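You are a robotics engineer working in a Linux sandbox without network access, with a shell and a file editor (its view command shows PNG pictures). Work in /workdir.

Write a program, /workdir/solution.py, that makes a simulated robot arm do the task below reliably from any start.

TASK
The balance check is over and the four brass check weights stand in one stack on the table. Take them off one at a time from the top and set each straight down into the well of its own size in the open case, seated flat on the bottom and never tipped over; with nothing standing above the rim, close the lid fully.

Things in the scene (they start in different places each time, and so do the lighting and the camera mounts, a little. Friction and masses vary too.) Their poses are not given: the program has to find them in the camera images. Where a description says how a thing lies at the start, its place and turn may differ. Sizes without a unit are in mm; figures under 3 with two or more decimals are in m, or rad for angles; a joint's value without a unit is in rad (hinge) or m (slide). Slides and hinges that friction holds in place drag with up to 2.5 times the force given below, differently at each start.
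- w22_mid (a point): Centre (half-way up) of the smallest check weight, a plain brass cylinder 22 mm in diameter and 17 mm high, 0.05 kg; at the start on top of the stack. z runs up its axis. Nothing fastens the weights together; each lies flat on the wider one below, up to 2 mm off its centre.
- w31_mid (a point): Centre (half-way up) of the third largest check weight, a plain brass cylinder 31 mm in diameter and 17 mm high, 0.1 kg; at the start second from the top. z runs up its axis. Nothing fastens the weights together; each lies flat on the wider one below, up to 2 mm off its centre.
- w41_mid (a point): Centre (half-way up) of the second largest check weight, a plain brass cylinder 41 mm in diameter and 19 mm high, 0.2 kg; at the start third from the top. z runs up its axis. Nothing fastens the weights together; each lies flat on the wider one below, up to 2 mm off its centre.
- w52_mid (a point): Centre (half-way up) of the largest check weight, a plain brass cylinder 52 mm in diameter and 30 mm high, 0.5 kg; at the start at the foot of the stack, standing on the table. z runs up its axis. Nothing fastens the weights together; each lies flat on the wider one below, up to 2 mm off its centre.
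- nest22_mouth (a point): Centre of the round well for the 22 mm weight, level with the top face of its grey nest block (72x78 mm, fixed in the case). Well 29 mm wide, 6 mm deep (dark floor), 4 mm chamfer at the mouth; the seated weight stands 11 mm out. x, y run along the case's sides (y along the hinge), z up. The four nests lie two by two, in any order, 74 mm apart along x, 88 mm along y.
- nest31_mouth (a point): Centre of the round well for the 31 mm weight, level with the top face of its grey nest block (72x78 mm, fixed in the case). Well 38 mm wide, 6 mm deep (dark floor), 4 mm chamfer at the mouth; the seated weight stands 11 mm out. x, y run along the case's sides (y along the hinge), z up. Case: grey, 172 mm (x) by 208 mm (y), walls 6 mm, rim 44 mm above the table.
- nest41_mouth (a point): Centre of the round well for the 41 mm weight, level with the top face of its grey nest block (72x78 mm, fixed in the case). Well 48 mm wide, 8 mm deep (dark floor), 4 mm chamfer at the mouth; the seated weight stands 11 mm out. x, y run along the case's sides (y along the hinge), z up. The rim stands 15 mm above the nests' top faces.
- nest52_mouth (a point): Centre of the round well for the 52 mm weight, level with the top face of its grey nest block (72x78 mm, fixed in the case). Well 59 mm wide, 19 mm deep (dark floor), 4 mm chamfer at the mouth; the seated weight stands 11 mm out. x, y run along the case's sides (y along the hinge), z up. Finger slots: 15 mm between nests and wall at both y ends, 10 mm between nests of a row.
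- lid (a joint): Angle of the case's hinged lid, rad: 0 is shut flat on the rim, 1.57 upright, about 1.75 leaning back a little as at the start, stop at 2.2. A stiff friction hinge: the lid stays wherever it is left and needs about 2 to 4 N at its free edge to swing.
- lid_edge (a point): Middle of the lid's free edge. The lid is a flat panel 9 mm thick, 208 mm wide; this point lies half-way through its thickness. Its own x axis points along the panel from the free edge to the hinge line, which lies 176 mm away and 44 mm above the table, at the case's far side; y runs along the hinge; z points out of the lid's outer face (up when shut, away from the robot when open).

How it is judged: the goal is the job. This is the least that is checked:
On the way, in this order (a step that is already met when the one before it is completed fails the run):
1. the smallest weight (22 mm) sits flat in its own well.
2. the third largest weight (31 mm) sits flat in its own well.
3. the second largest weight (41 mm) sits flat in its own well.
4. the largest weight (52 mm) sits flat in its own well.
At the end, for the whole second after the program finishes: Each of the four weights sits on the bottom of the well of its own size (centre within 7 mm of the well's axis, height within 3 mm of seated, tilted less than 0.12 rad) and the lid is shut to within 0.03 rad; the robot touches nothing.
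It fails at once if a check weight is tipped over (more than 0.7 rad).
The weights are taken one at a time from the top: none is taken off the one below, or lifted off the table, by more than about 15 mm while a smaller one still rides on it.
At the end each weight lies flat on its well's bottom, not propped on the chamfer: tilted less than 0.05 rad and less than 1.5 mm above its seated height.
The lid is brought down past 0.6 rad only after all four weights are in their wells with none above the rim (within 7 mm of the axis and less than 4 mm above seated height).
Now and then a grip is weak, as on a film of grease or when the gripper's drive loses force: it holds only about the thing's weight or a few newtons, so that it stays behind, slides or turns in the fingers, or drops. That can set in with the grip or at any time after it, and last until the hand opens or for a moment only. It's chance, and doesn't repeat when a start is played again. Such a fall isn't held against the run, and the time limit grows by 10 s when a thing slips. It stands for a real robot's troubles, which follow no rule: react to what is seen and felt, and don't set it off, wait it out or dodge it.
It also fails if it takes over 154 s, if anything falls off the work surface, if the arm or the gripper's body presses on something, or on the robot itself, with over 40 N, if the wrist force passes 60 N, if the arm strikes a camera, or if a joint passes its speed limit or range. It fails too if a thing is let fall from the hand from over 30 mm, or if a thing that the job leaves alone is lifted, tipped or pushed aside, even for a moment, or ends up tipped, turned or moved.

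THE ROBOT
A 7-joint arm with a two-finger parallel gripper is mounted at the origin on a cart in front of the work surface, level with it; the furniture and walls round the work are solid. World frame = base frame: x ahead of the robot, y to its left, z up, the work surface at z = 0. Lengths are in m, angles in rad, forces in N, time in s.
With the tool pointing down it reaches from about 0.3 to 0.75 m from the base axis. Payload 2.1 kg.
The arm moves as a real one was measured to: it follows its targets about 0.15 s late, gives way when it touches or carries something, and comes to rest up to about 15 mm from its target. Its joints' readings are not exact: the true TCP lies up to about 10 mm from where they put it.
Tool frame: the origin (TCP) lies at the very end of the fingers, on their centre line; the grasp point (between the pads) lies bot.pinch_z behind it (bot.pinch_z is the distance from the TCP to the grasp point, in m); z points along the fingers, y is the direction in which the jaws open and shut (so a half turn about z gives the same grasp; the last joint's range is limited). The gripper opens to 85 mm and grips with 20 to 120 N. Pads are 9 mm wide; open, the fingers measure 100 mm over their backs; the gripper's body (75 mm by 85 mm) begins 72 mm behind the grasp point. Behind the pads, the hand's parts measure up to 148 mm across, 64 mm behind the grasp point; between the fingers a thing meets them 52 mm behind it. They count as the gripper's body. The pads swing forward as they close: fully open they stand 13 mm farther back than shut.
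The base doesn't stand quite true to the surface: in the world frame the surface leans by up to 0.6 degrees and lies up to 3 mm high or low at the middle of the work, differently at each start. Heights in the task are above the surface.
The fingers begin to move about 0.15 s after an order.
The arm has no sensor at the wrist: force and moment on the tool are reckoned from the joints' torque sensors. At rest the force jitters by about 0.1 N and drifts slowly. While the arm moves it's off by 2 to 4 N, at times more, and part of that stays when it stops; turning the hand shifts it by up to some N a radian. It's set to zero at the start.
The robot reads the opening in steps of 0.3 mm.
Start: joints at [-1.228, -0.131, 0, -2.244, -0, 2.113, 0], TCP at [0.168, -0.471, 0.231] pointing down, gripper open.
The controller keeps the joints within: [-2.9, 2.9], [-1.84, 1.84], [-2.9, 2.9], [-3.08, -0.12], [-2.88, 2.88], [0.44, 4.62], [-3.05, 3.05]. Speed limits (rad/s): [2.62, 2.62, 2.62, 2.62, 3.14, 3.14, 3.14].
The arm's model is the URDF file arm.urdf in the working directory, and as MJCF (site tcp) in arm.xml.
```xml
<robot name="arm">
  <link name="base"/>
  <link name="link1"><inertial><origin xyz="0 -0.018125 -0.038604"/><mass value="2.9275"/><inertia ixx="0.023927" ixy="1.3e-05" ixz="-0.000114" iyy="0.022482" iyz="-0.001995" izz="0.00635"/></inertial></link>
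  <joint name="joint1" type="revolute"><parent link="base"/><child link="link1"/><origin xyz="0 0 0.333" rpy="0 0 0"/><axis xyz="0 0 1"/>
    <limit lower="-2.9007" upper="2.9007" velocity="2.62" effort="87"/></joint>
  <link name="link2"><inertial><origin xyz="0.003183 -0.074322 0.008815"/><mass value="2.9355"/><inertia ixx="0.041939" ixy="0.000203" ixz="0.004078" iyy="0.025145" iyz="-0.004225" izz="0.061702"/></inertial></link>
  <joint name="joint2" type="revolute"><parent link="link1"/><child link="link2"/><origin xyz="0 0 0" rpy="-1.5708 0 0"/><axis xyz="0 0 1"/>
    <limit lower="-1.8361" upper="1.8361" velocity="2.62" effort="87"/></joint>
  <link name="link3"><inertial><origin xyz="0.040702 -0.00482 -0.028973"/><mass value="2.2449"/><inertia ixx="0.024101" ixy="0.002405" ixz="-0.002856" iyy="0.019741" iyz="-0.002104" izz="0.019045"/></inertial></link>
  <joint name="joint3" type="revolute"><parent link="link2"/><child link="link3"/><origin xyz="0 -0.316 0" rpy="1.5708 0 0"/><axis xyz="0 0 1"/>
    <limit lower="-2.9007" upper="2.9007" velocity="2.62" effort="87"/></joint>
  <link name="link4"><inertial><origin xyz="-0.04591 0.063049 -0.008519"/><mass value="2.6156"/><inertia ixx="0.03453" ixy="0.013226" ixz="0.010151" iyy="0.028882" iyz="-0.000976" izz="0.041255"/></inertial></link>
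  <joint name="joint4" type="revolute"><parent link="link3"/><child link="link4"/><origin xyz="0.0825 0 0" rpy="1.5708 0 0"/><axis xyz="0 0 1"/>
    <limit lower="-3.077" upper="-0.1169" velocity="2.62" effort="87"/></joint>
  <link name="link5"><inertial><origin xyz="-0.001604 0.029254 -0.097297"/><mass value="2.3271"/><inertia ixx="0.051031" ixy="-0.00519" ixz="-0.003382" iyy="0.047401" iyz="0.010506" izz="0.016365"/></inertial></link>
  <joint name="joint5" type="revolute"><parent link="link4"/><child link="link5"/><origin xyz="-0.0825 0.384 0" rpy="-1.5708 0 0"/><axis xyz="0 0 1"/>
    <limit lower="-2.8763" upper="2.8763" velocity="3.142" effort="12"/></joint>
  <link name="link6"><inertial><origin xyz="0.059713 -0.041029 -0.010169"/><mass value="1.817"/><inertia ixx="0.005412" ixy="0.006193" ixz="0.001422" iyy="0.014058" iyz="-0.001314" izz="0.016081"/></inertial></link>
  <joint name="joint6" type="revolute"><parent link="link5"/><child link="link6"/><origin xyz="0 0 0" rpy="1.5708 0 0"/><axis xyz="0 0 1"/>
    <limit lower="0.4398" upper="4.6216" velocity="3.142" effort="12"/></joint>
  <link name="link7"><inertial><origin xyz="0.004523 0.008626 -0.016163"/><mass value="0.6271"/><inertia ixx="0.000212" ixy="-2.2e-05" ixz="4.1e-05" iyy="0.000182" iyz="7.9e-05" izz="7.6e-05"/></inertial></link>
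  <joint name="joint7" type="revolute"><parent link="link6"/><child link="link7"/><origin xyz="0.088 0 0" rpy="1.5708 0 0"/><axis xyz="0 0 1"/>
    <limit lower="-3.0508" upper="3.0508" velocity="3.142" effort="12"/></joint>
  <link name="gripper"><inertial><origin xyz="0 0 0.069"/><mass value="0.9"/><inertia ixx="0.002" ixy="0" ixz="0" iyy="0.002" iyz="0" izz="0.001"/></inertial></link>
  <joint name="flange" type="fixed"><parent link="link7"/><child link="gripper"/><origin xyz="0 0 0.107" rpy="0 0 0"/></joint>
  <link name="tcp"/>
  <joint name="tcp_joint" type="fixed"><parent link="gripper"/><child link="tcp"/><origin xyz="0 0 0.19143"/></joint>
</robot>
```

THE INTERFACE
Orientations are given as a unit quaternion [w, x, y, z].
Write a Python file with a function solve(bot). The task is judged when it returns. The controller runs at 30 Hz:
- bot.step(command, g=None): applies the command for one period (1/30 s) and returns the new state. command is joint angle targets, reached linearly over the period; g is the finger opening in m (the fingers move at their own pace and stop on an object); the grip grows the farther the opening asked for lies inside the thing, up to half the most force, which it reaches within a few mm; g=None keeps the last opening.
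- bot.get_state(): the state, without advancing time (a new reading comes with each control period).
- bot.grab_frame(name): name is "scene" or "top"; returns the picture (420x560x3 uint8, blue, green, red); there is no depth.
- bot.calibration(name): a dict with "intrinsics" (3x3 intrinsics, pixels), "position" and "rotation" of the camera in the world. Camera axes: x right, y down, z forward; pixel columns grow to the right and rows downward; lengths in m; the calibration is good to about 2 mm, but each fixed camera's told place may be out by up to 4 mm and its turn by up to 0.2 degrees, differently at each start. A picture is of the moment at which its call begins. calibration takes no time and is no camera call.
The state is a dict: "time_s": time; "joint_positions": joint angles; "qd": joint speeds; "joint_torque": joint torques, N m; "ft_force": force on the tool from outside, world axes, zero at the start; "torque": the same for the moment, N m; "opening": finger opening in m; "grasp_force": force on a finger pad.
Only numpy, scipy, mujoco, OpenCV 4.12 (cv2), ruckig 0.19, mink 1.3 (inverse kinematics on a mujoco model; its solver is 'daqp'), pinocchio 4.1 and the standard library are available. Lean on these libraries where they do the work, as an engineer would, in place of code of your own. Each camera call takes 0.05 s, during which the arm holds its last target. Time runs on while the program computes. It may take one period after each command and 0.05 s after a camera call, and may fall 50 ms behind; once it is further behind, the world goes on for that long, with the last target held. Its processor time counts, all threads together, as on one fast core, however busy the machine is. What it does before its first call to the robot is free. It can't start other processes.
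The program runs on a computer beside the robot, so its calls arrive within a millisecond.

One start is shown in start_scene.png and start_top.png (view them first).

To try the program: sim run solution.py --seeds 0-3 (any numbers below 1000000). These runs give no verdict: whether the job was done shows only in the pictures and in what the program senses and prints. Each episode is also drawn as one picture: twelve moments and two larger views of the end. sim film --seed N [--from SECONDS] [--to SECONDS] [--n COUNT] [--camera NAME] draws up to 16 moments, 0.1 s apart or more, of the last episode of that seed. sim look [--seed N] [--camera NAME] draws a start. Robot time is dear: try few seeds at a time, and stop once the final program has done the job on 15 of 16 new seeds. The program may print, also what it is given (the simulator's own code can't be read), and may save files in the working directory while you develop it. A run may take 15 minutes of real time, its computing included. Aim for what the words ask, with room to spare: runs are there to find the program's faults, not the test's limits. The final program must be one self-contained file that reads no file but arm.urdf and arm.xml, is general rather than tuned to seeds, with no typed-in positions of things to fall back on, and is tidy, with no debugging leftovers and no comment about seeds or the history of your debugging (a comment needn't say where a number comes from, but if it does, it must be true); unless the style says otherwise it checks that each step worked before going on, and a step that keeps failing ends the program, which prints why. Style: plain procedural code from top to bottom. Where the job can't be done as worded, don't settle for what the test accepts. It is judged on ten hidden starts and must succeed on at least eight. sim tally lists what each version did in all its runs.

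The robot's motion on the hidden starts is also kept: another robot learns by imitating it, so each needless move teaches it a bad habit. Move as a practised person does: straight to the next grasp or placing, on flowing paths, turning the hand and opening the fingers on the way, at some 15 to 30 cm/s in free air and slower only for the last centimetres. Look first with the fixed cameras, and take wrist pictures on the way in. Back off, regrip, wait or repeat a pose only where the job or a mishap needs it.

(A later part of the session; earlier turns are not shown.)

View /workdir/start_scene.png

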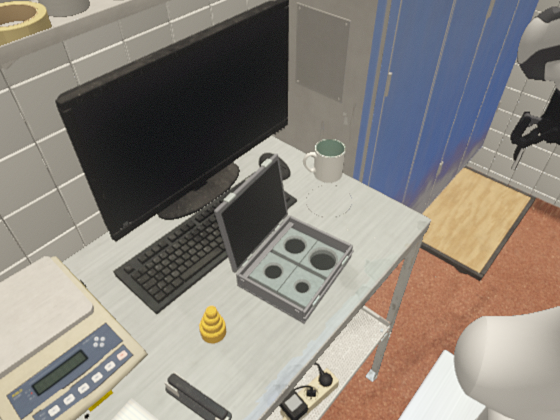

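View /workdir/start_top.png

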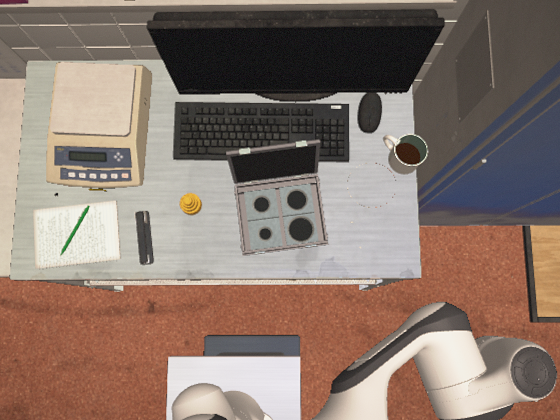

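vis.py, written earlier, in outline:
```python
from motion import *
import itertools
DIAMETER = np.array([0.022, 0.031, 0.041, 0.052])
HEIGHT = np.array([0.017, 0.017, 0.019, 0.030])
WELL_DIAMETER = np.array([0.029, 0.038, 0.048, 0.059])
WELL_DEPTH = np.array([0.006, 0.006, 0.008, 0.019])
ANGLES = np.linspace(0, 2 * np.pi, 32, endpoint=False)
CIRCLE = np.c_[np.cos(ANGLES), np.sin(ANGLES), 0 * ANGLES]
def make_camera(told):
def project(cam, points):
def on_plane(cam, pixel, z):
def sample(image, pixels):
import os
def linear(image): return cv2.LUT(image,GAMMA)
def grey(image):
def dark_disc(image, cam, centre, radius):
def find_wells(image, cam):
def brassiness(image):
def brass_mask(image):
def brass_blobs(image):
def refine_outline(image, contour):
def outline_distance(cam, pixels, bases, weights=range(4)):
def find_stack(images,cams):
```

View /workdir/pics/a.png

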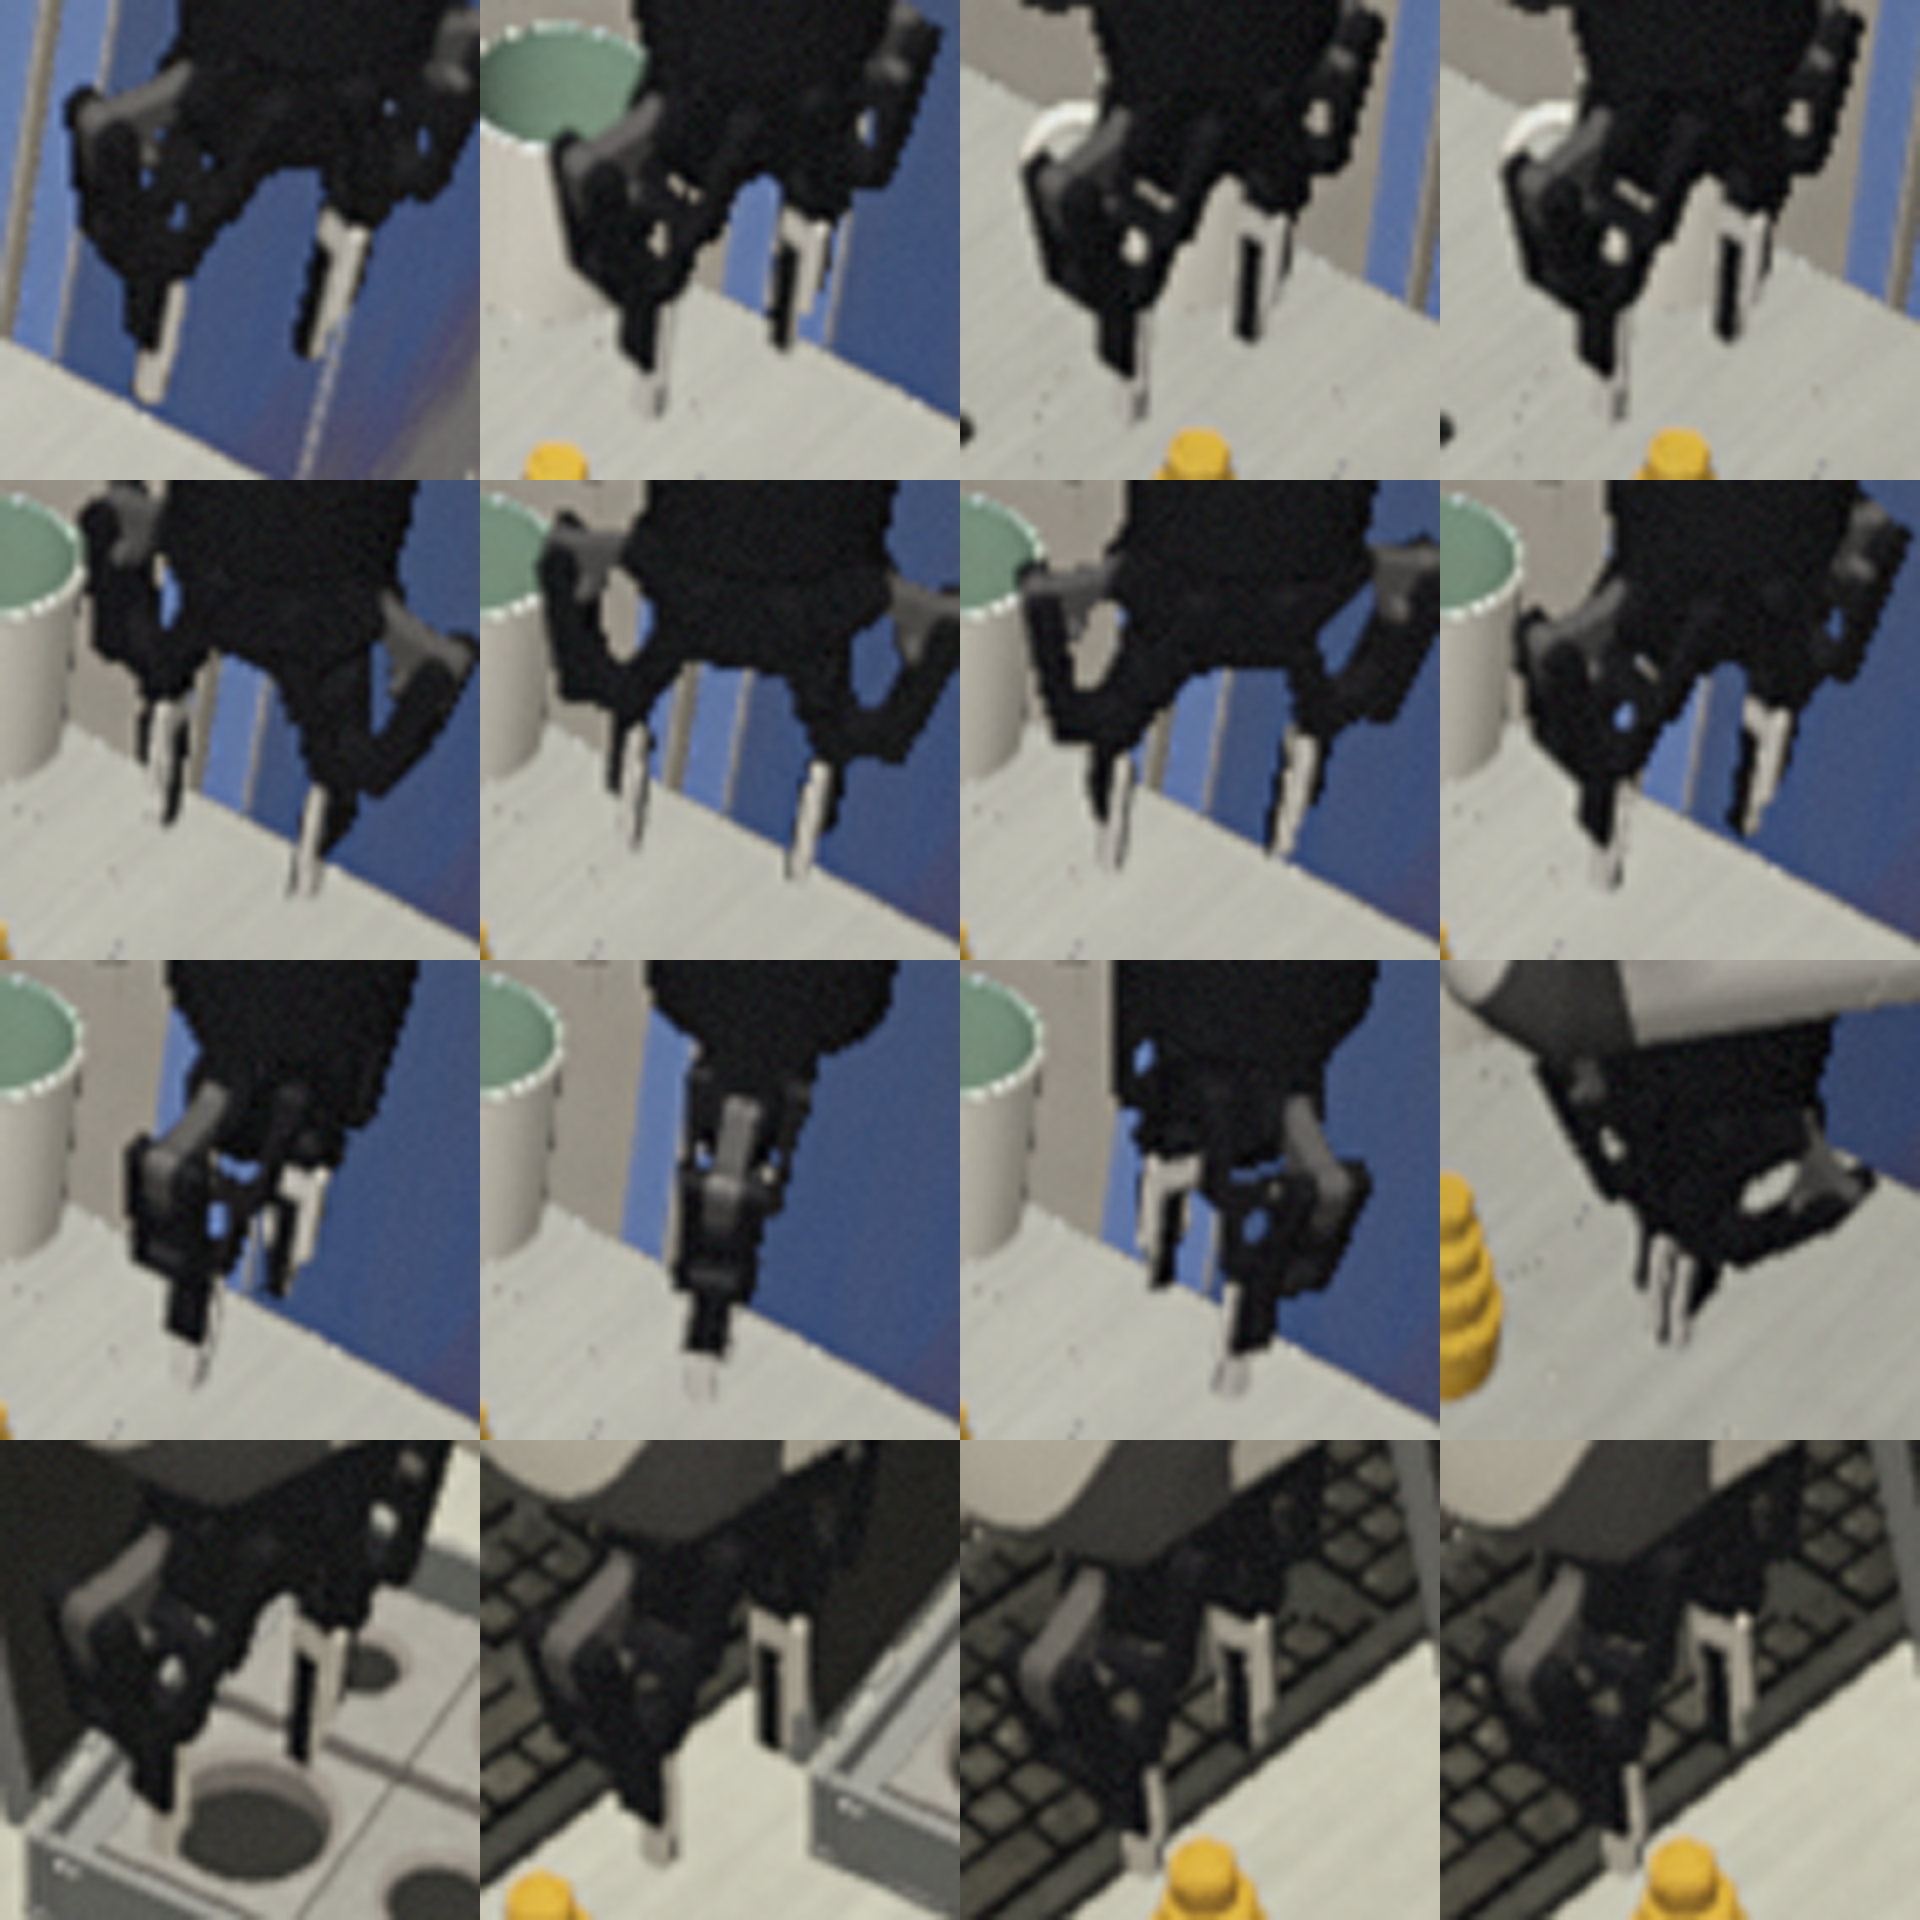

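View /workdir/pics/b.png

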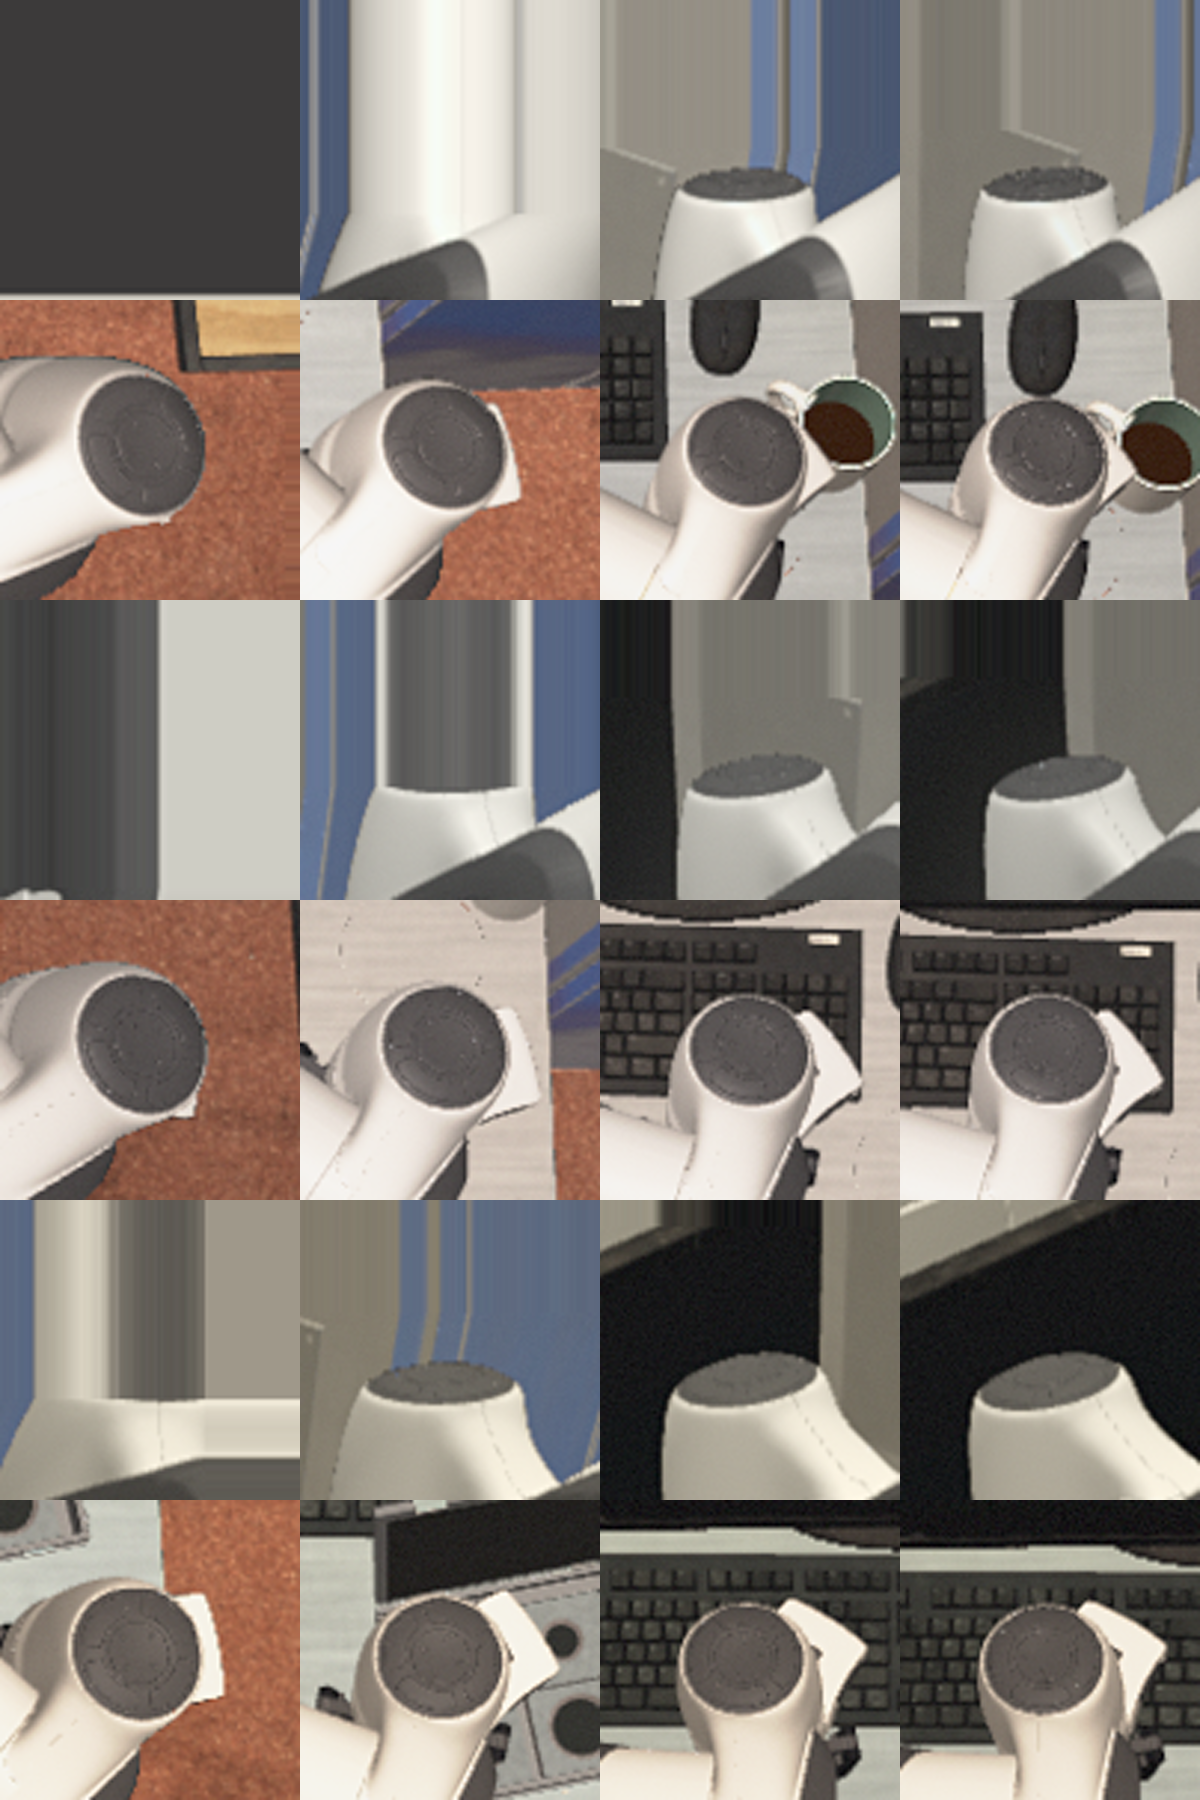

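```bash
cd /workdir; cat > hand.py <<'E'
from vis import *
def tip_setback(o): return 0.0565-np.sqrt(0.0568**2-(o/2-0.0055)**2)
CORNERS=np.array(list(itertools.product((0,1),repeat=3)))
# half width, inner y, outer y, near-tip z, far z, shade class
def boxes(g):
    return [(0.0045,0,g[0],0,-g[1],1),(g[2],g[0],g[3],-g[4],-g[5],2),(g[6],g[3],g[7],-g[8],-g[5],1)]
G0=np.array([1.2,37.4,8,5,2,48,7,11,16])*1e-3
def finger_template(cam,p,R,opening,g,cut=.040):
    S=6; half=36; origin=np.round(project(cam,p-R[:,2]*.02))-half
    canvas=np.zeros((2*half*S,2*half*S,3),np.uint8); zone=np.zeros(canvas.shape[:2],np.uint8)
    eye=(cam.p-p)@R; back=tip_setback(opening); parts=[]
    def hull(side,w,y0,y1,z0,z1):
        c=np.where(CORNERS,[w,side*(opening/2+y1),z1-back],[-w,side*(opening/2+y0),z0-back])
        return cv2.convexHull(np.round(((project(cam,p+c@R.T)-origin+.5)*S-.5)*16).astype(np.int32))
    for side in (-1,1):
        for w,y0,y1,z0,z1,kind in boxes(g): parts.append((-abs(side*(opening/2+(y0+y1)/2)-eye[1]),hull(side,w,y0,y1,z0,z1),kind))
        cv2.fillConvexPoly(zone,hull(side,.012,-.005,.014,.007,-cut+.012),255,shift=4)
    for _,h,kind in sorted(parts,key=lambda a:a[0]): cv2.fillConvexPoly(canvas,h,(255,0,0) if kind==1 else (0,255,0),cv2.LINE_8,4)
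    cover=cv2.GaussianBlur(cv2.resize(canvas,None,fx=1/S,fy=1/S,interpolation=cv2.INTER_AREA).astype(np.float32)/255,(0,0),.85)
    rows,cols=np.nonzero(zone[S//2::S,S//2::S])
    return origin+np.c_[cols,rows],cover[rows,cols,0],cover[rows,cols,1]
def soft(im): return cv2.GaussianBlur(cv2.cvtColor(im,cv2.COLOR_BGR2GRAY).astype(np.float32),(0,0),.6)
def misfit(I,B,T,shifts):
    px,dark,light=T; at=px+shifts[:,None]
    rest=sample(I,at)-(1-dark-light)*sample(B,at)-22*dark
    shade=np.clip(rest@light/(light@light),110,240)
    return rest-shade[:,None]*light
def match(I,B,T):
    best=np.zeros(2)
    for step,n in((1,10),(.25,3),(.06,3)):
        sh=best+step*(np.mgrid[-n:n+1,-n:n+1].reshape(2,-1).T)
        cost=np.log1p((misfit(I,B,T,sh)/25)**2).mean(1); best=sh[cost.argmin()]
    return best,cost.min()
if __name__=="__main__":
    import pickle,glob
    from scipy.optimize import minimize
    np.set_printoptions(precision=2,suppress=True,linewidth=170)
    F=[]
    for f in sorted(glob.glob('data/e2_*')):
        cal,ims,log,fr=pickle.load(open(f,'rb')); cam=make_camera(cal['scene']); B=soft(ims['scene'])
        for c,tag,st,im in fr:
            if c=='scene':
                p,R=tool_pose(st['joint_positions']); I=soft(im); u=project(cam,p)
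                gain=np.median(I[::4,::4]/(B[::4,::4]+1e-3))
                if u[0]<530: F.append([cam,p,R,st['opening'],I,B*gain,tag,gain])
    g=G0.copy()
    for it in range(3):
        sh=[match(f[4],f[5],finger_template(*f[:4],g)) for f in F]
        def res(x,Z=[None]):
            tot=0
            for f,s in zip(F,sh):
                if s[1]<.8: tot+=np.log1p((misfit(f[4],f[5],finger_template(*f[:4],x*1e-3),s[0][None])/25)**2).mean()
            return tot
        r=minimize(res,g*1e3,method='Powell',options=dict(xtol=.05,ftol=1e-3,maxfev=350)); g=r.x*1e-3; print(r.fun,r.x)
    t=[]
    for f in F:
        T=finger_template(*f[:4],g); s,c=match(f[4],f[5],T); print(f[6],f[1],s,round(c,2),round(f[7],2))
        r=misfit(f[4],f[5],T,s[None])[0]; o=T[0].min(0)-3; a=np.zeros((50,50,2)); ij=(T[0]-o).astype(int).clip(0,49); v=sample(f[4],(T[0]+s)[None])[0]; a[ij[:,1],ij[:,0]]=np.c_[v,v-r]
        t.append(cv2.resize(np.hstack([a[:40,:,0],a[:40,:,1]]).clip(0,255).astype(np.uint8),None,fx=3.5,fy=3.5,interpolation=cv2.INTER_NEAREST))
    t+=[t[0]*0]*5; cv2.imwrite('pics/a.png',np.vstack([np.hstack(t[i:i+5]) for i in range(0,len(F),5)]))
E
time python hand.py
```

View /workdir/pics/a.png

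```text
11.228477 [ 0.55 37.54  7.39  7.95 -0.05 76.47  7.83 11.21 19.72]
10.767849 [ 0.21 39.54  6.84  7.97 -0.14 79.28  7.37 11.43 21.19]
9.770941 [ 0.02 40.49  6.48  8.05  0.61 82.18  7.14 11.64 22.56]
way [ 0.17 -0.47  0.23] [-3.31  6.31] 0.18 1.0
way [ 0.24 -0.43  0.21] [-2.37  5.56] 0.13 0.99
way [ 0.32 -0.38  0.18] [-1.75  5.62] 0.16 0.97
way [ 0.4  -0.34  0.16] [-1.44  5.44] 0.15 0.96
way [ 0.47 -0.3   0.14] [-0.75  4.81] 0.14 0.94
way [ 0.52 -0.27  0.12] [-0.81  5.19] 0.15 0.88
hover [ 0.52 -0.27  0.12] [-0.87  5.13] 0.14 0.88
yaw [ 0.46 -0.34  0.11] [-1.69  5.57] 0.21 0.92
yaw [ 0.46 -0.34  0.11] [-1.44  6.19] 0.15 0.92
yaw [ 0.46 -0.34  0.11] [-1.44  5.25] 0.12 0.92
yaw [ 0.46 -0.34  0.11] [-1.38  4.69] 0.16 0.92
yaw [ 0.46 -0.34  0.11] [-1.13  5.13] 0.27 0.92
yaw [ 0.46 -0.34  0.11] [-0.31  4.56] 0.38 0.92
yaw [ 0.46 -0.34  0.11] [-1.63  5.38] 0.2 0.92
touch [ 0.46 -0.34  0.  ] [-1.25  4.81] 0.23 0.81
way [ 0.17 -0.47  0.23] [1.25 3.37] 0.14 1.0
way [ 0.23 -0.42  0.21] [1.44 3.31] 0.09 1.0
way [ 0.3  -0.36  0.19] [1.62 3.32] 0.1 0.99
way [ 0.37 -0.3   0.17] [1.81 3.13] 0.13 0.97
way [ 0.44 -0.24  0.15] [2.31 2.94] 0.17 0.95
way [ 0.51 -0.19  0.13] [2.5  3.25] 0.18 0.94
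way [ 0.54 -0.15  0.12] [2.31 3.56] 0.16 0.91
hover [ 0.54 -0.16  0.12] [2.31 3.56] 0.17 0.91
yaw [ 0.48 -0.23  0.11] [1.5  3.81] 0.29 0.95
yaw [ 0.48 -0.23  0.11] [1.87 3.75] 0.16 0.95
yaw [ 0.48 -0.23  0.11] [2.37 3.44] 0.12 0.95
yaw [ 0.48 -0.23  0.11] [2.38 3.19] 0.2 0.95
yaw [ 0.48 -0.23  0.11] [2.37 3.31] 0.3 0.95
yaw [ 0.48 -0.23  0.11] [2.88 3.06] 0.6 0.95
yaw [ 0.48 -0.23  0.11] [1.75 3.88] 0.48 0.95
touch [ 0.48 -0.23  0.01] [2.44 2.94] 0.27 0.88
way [ 0.23 -0.41  0.21] [-3.25  2.75] 0.11 1.0
way [ 0.29 -0.34  0.2 ] [-2.56  3.19] 0.09 1.0
way [ 0.35 -0.27  0.18] [-1.75  2.5 ] 0.11 0.99
way [ 0.41 -0.21  0.17] [-1.31  2.69] 0.11 0.99
way [ 0.47 -0.14  0.15] [-0.69  2.63] 0.1 0.99
way [ 0.53 -0.07  0.13] [-0.31  2.75] 0.15 0.99
way [ 0.57 -0.03  0.12] [-0.19  3.13] 0.17 0.98
hover [ 0.57 -0.03  0.12] [-0.19  3.13] 0.16 0.98
yaw [ 0.48 -0.03  0.11] [-0.62  3.31] 0.23 0.99
yaw [ 0.48 -0.03  0.11] [-0.44  3.5 ] 0.19 0.99
yaw [ 0.48 -0.03  0.11] [-0.25  3.56] 0.23 0.99
yaw [ 0.48 -0.03  0.11] [0.25 3.25] 0.2 0.99
yaw [ 0.48 -0.03  0.11] [0.13 2.63] 0.22 0.99
yaw [ 0.48 -0.03  0.11] [0.25 1.69] 0.8 0.99
yaw [ 0.48 -0.03  0.11] [0.5  1.81] 0.63 0.99
touch [ 0.48 -0.03  0.01] [0.44 2.38] 0.41 0.98

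real	0m17.932s
user	0m18.633s
sys	0m0.295s
```

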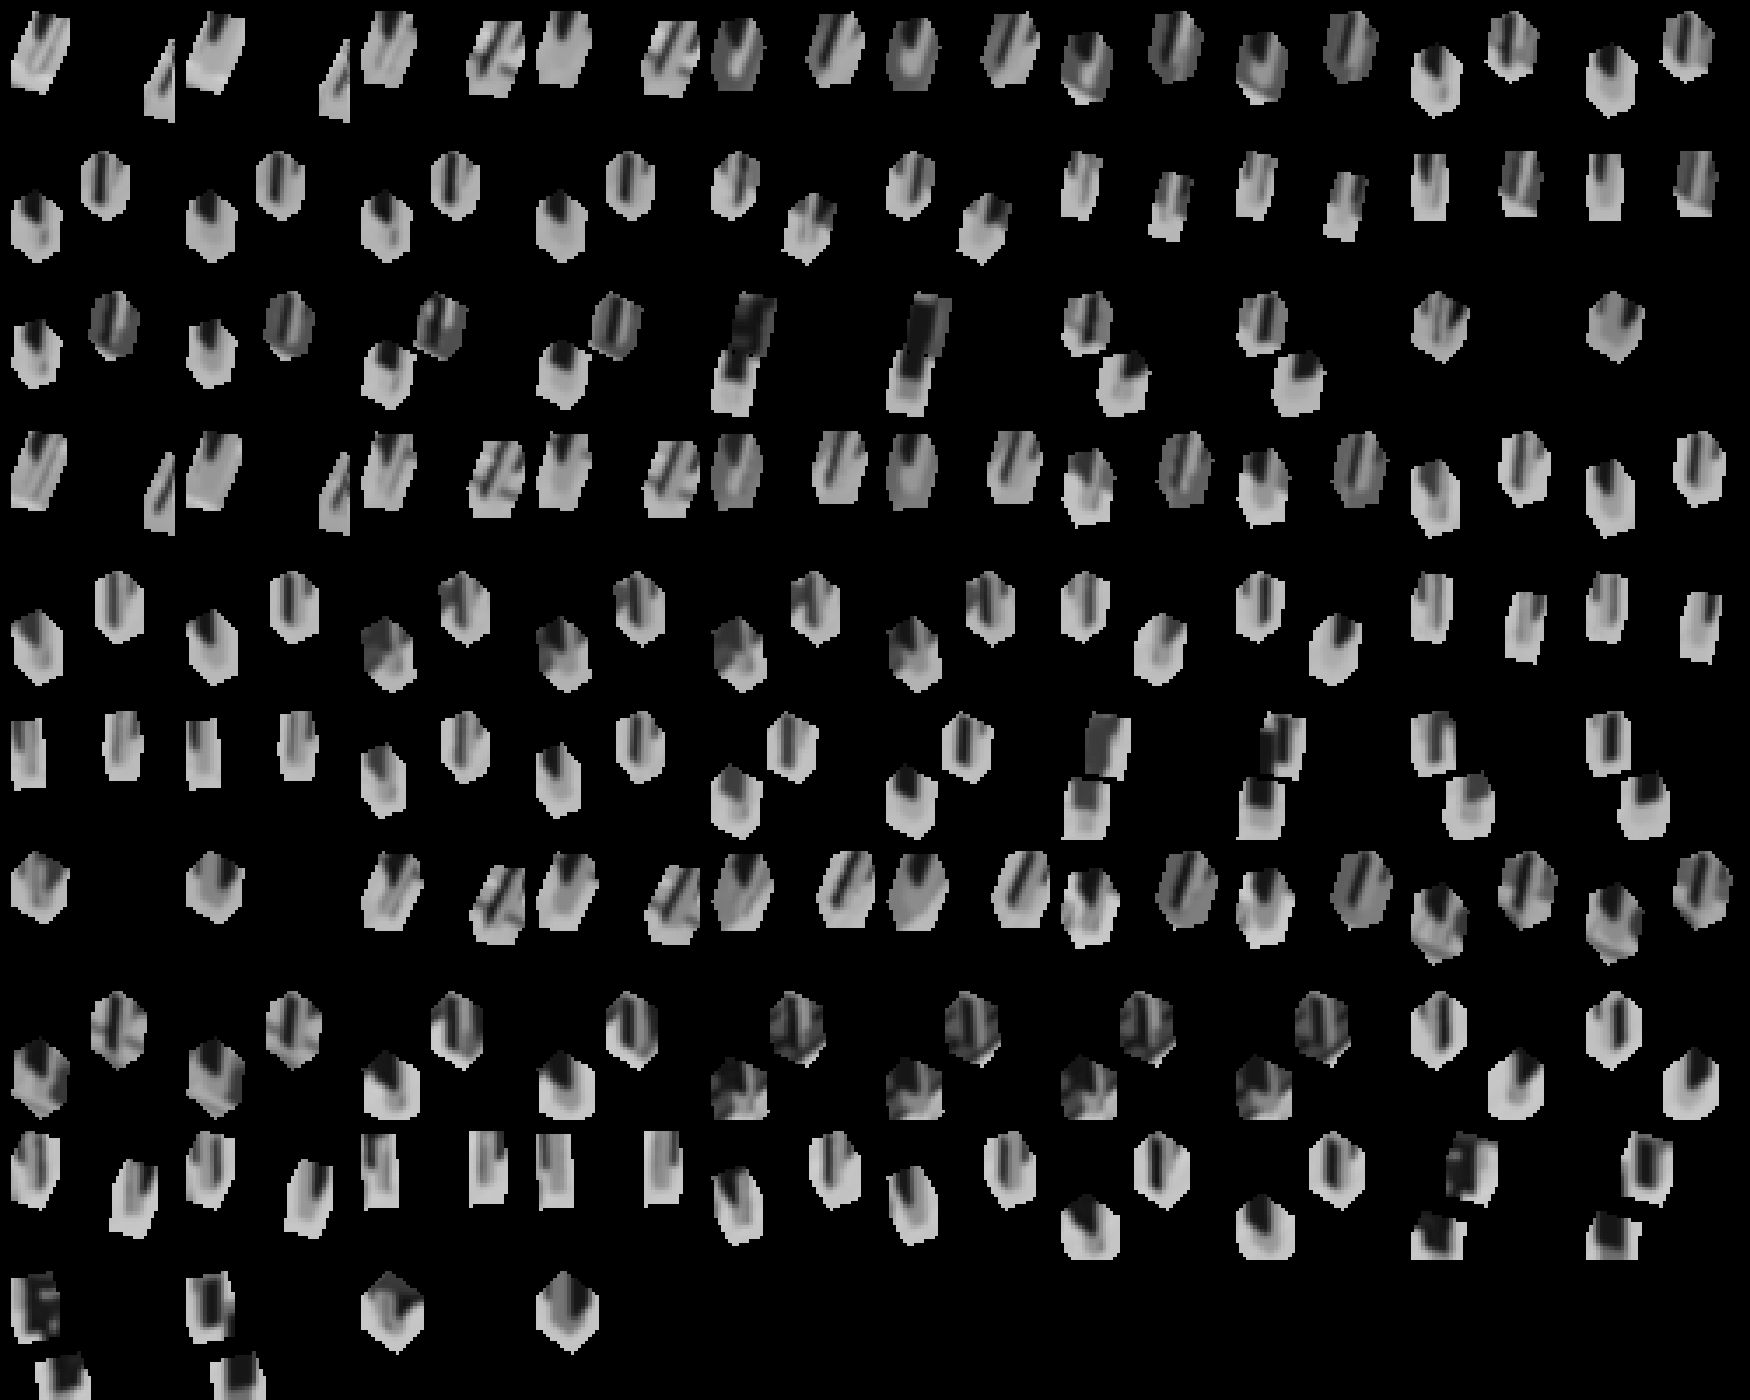

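```bash
cd /workdir; cat > hand.py <<'E'
from vis import *
def tip_setback(o): return 0.0565-np.sqrt(0.0568**2-(o/2-0.0055)**2)
# sections: (distance behind the tip, half width, inner y, outer y)
def parts_of(g):
    return [(1,[(0,.0045,0,g[0]),(.0374,.0045,0,g[0])]),
            (2,[(g[1],g[2],g[0],g[3]),(g[4],g[5],g[0],g[6]),(.06,g[5],g[0],g[6])]),
            (1,[(g[7],g[8],g[6],g[9]),(.04,g[8],g[6],g[10]),(.06,g[8],g[6],g[10])])]
G0=np.array([1.,0,4.5,6,20,7,7.5,21,7,10,13])*1e-3
def finger_template(cam,p,R,opening,g,S=8,keep=None):
    half=36; origin=np.round(project(cam,p-R[:,2]*.02))-half
    canvas=np.zeros((2*half*S,2*half*S,3),np.uint8); zone=np.zeros(canvas.shape[:2],np.uint8)
    eye=(cam.p-p)@R; back=tip_setback(opening); parts=[]
    def hull(side,sec):
        c=np.array([(x,side*(opening/2+y),-z-back) for z,w,y0,y1 in sec for x in(-w,w) for y in (y0,y1)])
        return cv2.convexHull(np.round(((project(cam,p+c@R.T)-origin+.5)*S-.5)*16).astype(np.int32))
    for side in (-1,1):
        for n,(kind,sec) in enumerate(parts_of(g)): parts.append((-abs(side*(opening/2+n*.002)-eye[1]),hull(side,sec),kind))
        cv2.fillConvexPoly(zone,hull(side,[(-.007,.012,-.005,.014),(.026,.012,-.005,.014)]),255,shift=4)
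    for _,h,kind in sorted(parts,key=lambda a:a[0]): cv2.fillConvexPoly(canvas,h,(255,0,0) if kind==1 else (0,255,0),cv2.LINE_8,4)
    cover=cv2.GaussianBlur(cv2.resize(canvas,None,fx=1/S,fy=1/S,interpolation=cv2.INTER_AREA).astype(np.float32)/255,(0,0),.85)
    rows,cols=np.nonzero(zone[S//2::S,S//2::S])
    return origin+np.c_[cols,rows],cover[rows,cols,0],cover[rows,cols,1]
def soft(im): return cv2.GaussianBlur(cv2.cvtColor(im,cv2.COLOR_BGR2GRAY).astype(np.float32),(0,0),.6)
def misfit(I,B,T,shifts):
    px,dark,light=T; at=px+shifts[:,None]
    rest=sample(I,at)-(1-dark-light)*sample(B,at)
    A=np.c_[dark,light]
    shade=np.clip(rest@np.linalg.pinv(A).T,[0,100],[70,250])
    return rest-shade@A.T
def match(I,B,T):
    best=np.zeros(2)
    for step,n in((1,10),(.25,3),(.06,3)):
        sh=best+step*(np.mgrid[-n:n+1,-n:n+1].reshape(2,-1).T)
        cost=np.log1p((misfit(I,B,T,sh)/25)**2).mean(1); best=sh[cost.argmin()]
    return best,cost.min()
if __name__=="__main__":
    import pickle,glob
    np.set_printoptions(precision=2,suppress=True,linewidth=170)
    F=[]
    for n,f in enumerate(sorted(glob.glob('data/e2_*'))):
        cal,ims,log,fr=pickle.load(open(f,'rb')); cam=make_camera(cal['scene']); B=soft(ims['scene'])
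        for c,tag,st,im in fr:
            if c=='scene':
                p,R=tool_pose(st['joint_positions']); I=soft(im); u=project(cam,p)
                gain=np.median(I[::4,::4]/(B[::4,::4]+1e-3))
                if u[0]<500 and not(tag=='yaw' and np.arctan2(R[1,0],R[0,0])>.3): F.append([cam,p,R,st['opening'],I,B*gain,tag,gain,n if tag=='yaw' else 100+len(F)])
    g=G0.copy(); keys=sorted({f[8] for f in F}); idx=[keys.index(f[8]) for f in F]
    sh=np.zeros((len(keys),2))
    for f,i in zip(F,idx): sh[i]=match(f[4],f[5],finger_template(*f[:4],g))[0]
    def res(g,sh): return [misfit(f[4],f[5],finger_template(*f[:4],g),sh[i][None])[0] for f,i in zip(F,idx)]
    for it in range(12):
        r=res(g,sh); own=np.concatenate([[i]*len(a) for a,i in zip(r,idx)]); r=np.concatenate(r); J=[]
        for k in range(len(g)): e=np.eye(len(g))[k]*.5e-3; J.append(np.concatenate(res(g+e,sh))-np.concatenate(res(g-e,sh)))
        for k in range(2):
            e=np.eye(2)[k]*.25; d=(np.concatenate(res(g,sh+e))-np.concatenate(res(g,sh-e)))*2
            J+=[d*(own==i) for i in range(len(keys))]
        J=np.array(J).T; w=1/(1+(r/25)**2); H=J.T@(J*w[:,None]); d=-np.linalg.solve(H+500*np.eye(len(H)),J.T@(w*r))
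        g=g+d[:len(g)]*1e-3; sh+=d[len(g):].reshape(2,-1).T; print(np.log1p((r/25)**2).mean().round(4),g*1e3)
    np.save('data/g.npy',g)
    for f in F:
        T=finger_template(*f[:4],g); s,c=match(f[4],f[5],T); print(f[6],f[1],s,round(c,2),round(f[7],2))
E
time python hand.py
```

```text
0.1382 [ 0.83 -2.9   2.4   5.27 22.12  7.4   7.57 22.52  7.3  10.27 13.01]
0.117 [ 0.73 -2.65  2.03  5.54 25.21  7.62  7.59 23.4   7.47 10.48 12.95]
0.1108 [ 0.67 -2.48  1.77  5.63 26.16  7.76  7.61 24.19  7.6  10.77 12.71]
0.1082 [ 0.6  -2.4   1.71  5.65 27.03  7.72  7.67 24.72  7.7  10.95 12.44]
0.1075 [ 0.57 -2.19  1.68  5.67 27.2   7.68  7.69 25.12  7.75 11.1  12.27]
0.1069 [ 0.53 -2.02  1.72  5.68 27.77  7.63  7.74 25.41  7.81 11.2  12.09]
0.1063 [ 0.51 -1.72  1.85  5.73 28.97  7.68  7.77 25.68  7.85 11.29 12.  ]
0.1058 [ 0.5  -1.59  1.85  5.74 29.18  7.66  7.77 25.84  7.85 11.33 11.99]
0.1056 [ 0.48 -1.62  1.82  5.71 28.89  7.6   7.8  25.97  7.9  11.38 11.95]
0.105 [ 0.48 -1.52  1.87  5.72 29.42  7.61  7.83 26.06  7.93 11.39 11.93]
0.1053 [ 0.47 -1.38  1.9   5.73 29.5   7.58  7.84 26.17  7.94 11.43 11.88]
0.105 [ 0.48 -1.33  1.9   5.71 29.03  7.55  7.83 26.15  7.94 11.43 11.91]
way [ 0.24 -0.43  0.21] [-2.75  6.37] 0.09 0.99
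way [ 0.32 -0.38  0.18] [-2.25  6.69] 0.09 0.97
way [ 0.4  -0.34  0.16] [10.87  9.38] 0.07 0.96
way [ 0.47 -0.3   0.14] [-0.94  5.81] 0.09 0.94
way [ 0.52 -0.27  0.12] [-1.19  5.87] 0.12 0.88
hover [ 0.52 -0.27  0.12] [-1.19  5.81] 0.11 0.88
yaw [ 0.46 -0.34  0.11] [10.93  4.62] 0.13 0.92
yaw [ 0.46 -0.34  0.11] [-1.5   7.07] 0.09 0.92
yaw [ 0.46 -0.34  0.11] [10.93 -0.43] 0.18 0.92
yaw [ 0.46 -0.34  0.11] [-1.56  6.06] 0.08 0.92
yaw [ 0.46 -0.34  0.11] [-1.44  6.31] 0.15 0.92
touch [ 0.46 -0.34  0.  ] [-0.69  5.44] 0.15 0.81
way [ 0.23 -0.42  0.21] [0.75 4.5 ] 0.08 1.0
way [ 0.3  -0.36  0.19] [1.31 4.25] 0.05 0.99
way [ 0.37 -0.3   0.17] [1.62 4.32] 0.06 0.97
way [ 0.44 -0.24  0.15] [2.13 4.25] 0.05 0.95
way [ 0.51 -0.19  0.13] [2.37 4.43] 0.05 0.94
way [ 0.54 -0.15  0.12] [2.31 4.25] 0.07 0.91
hover [ 0.54 -0.16  0.12] [2.37 4.25] 0.07 0.91
yaw [ 0.48 -0.23  0.11] [1.63 4.87] 0.13 0.95
yaw [ 0.48 -0.23  0.11] [2.25 4.75] 0.09 0.95
yaw [ 0.48 -0.23  0.11] [2.25 4.56] 0.07 0.95
yaw [ 0.48 -0.23  0.11] [2.25 4.37] 0.04 0.95
yaw [ 0.48 -0.23  0.11] [2.25 4.38] 0.09 0.95
touch [ 0.48 -0.23  0.01] [2.5  4.44] 0.07 0.88
way [ 0.29 -0.34  0.2 ] [-2.87  3.62] 0.08 1.0
way [ 0.35 -0.27  0.18] [-2.31  3.69] 0.07 0.99
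way [ 0.41 -0.21  0.17] [-1.56  3.87] 0.08 0.99
way [ 0.47 -0.14  0.15] [-0.81  4.06] 0.1 0.99
way [ 0.53 -0.07  0.13] [-0.38  3.68] 0.11 0.99
way [ 0.57 -0.03  0.12] [-0.12  4.56] 0.11 0.98
hover [ 0.57 -0.03  0.12] [0.12 4.62] 0.12 0.98
yaw [ 0.48 -0.03  0.11] [-0.44  4.13] 0.24 0.99
yaw [ 0.48 -0.03  0.11] [-0.31  4.44] 0.14 0.99
yaw [ 0.48 -0.03  0.11] [-0.13  4.19] 0.11 0.99
yaw [ 0.48 -0.03  0.11] [0.13 4.07] 0.15 0.99
yaw [ 0.48 -0.03  0.11] [-0.19  3.25] 0.13 0.99
touch [ 0.48 -0.03  0.01] [0.5  3.63] 0.21 0.98

real	0m7.143s
user	0m11.460s
sys	0m0.168s
```

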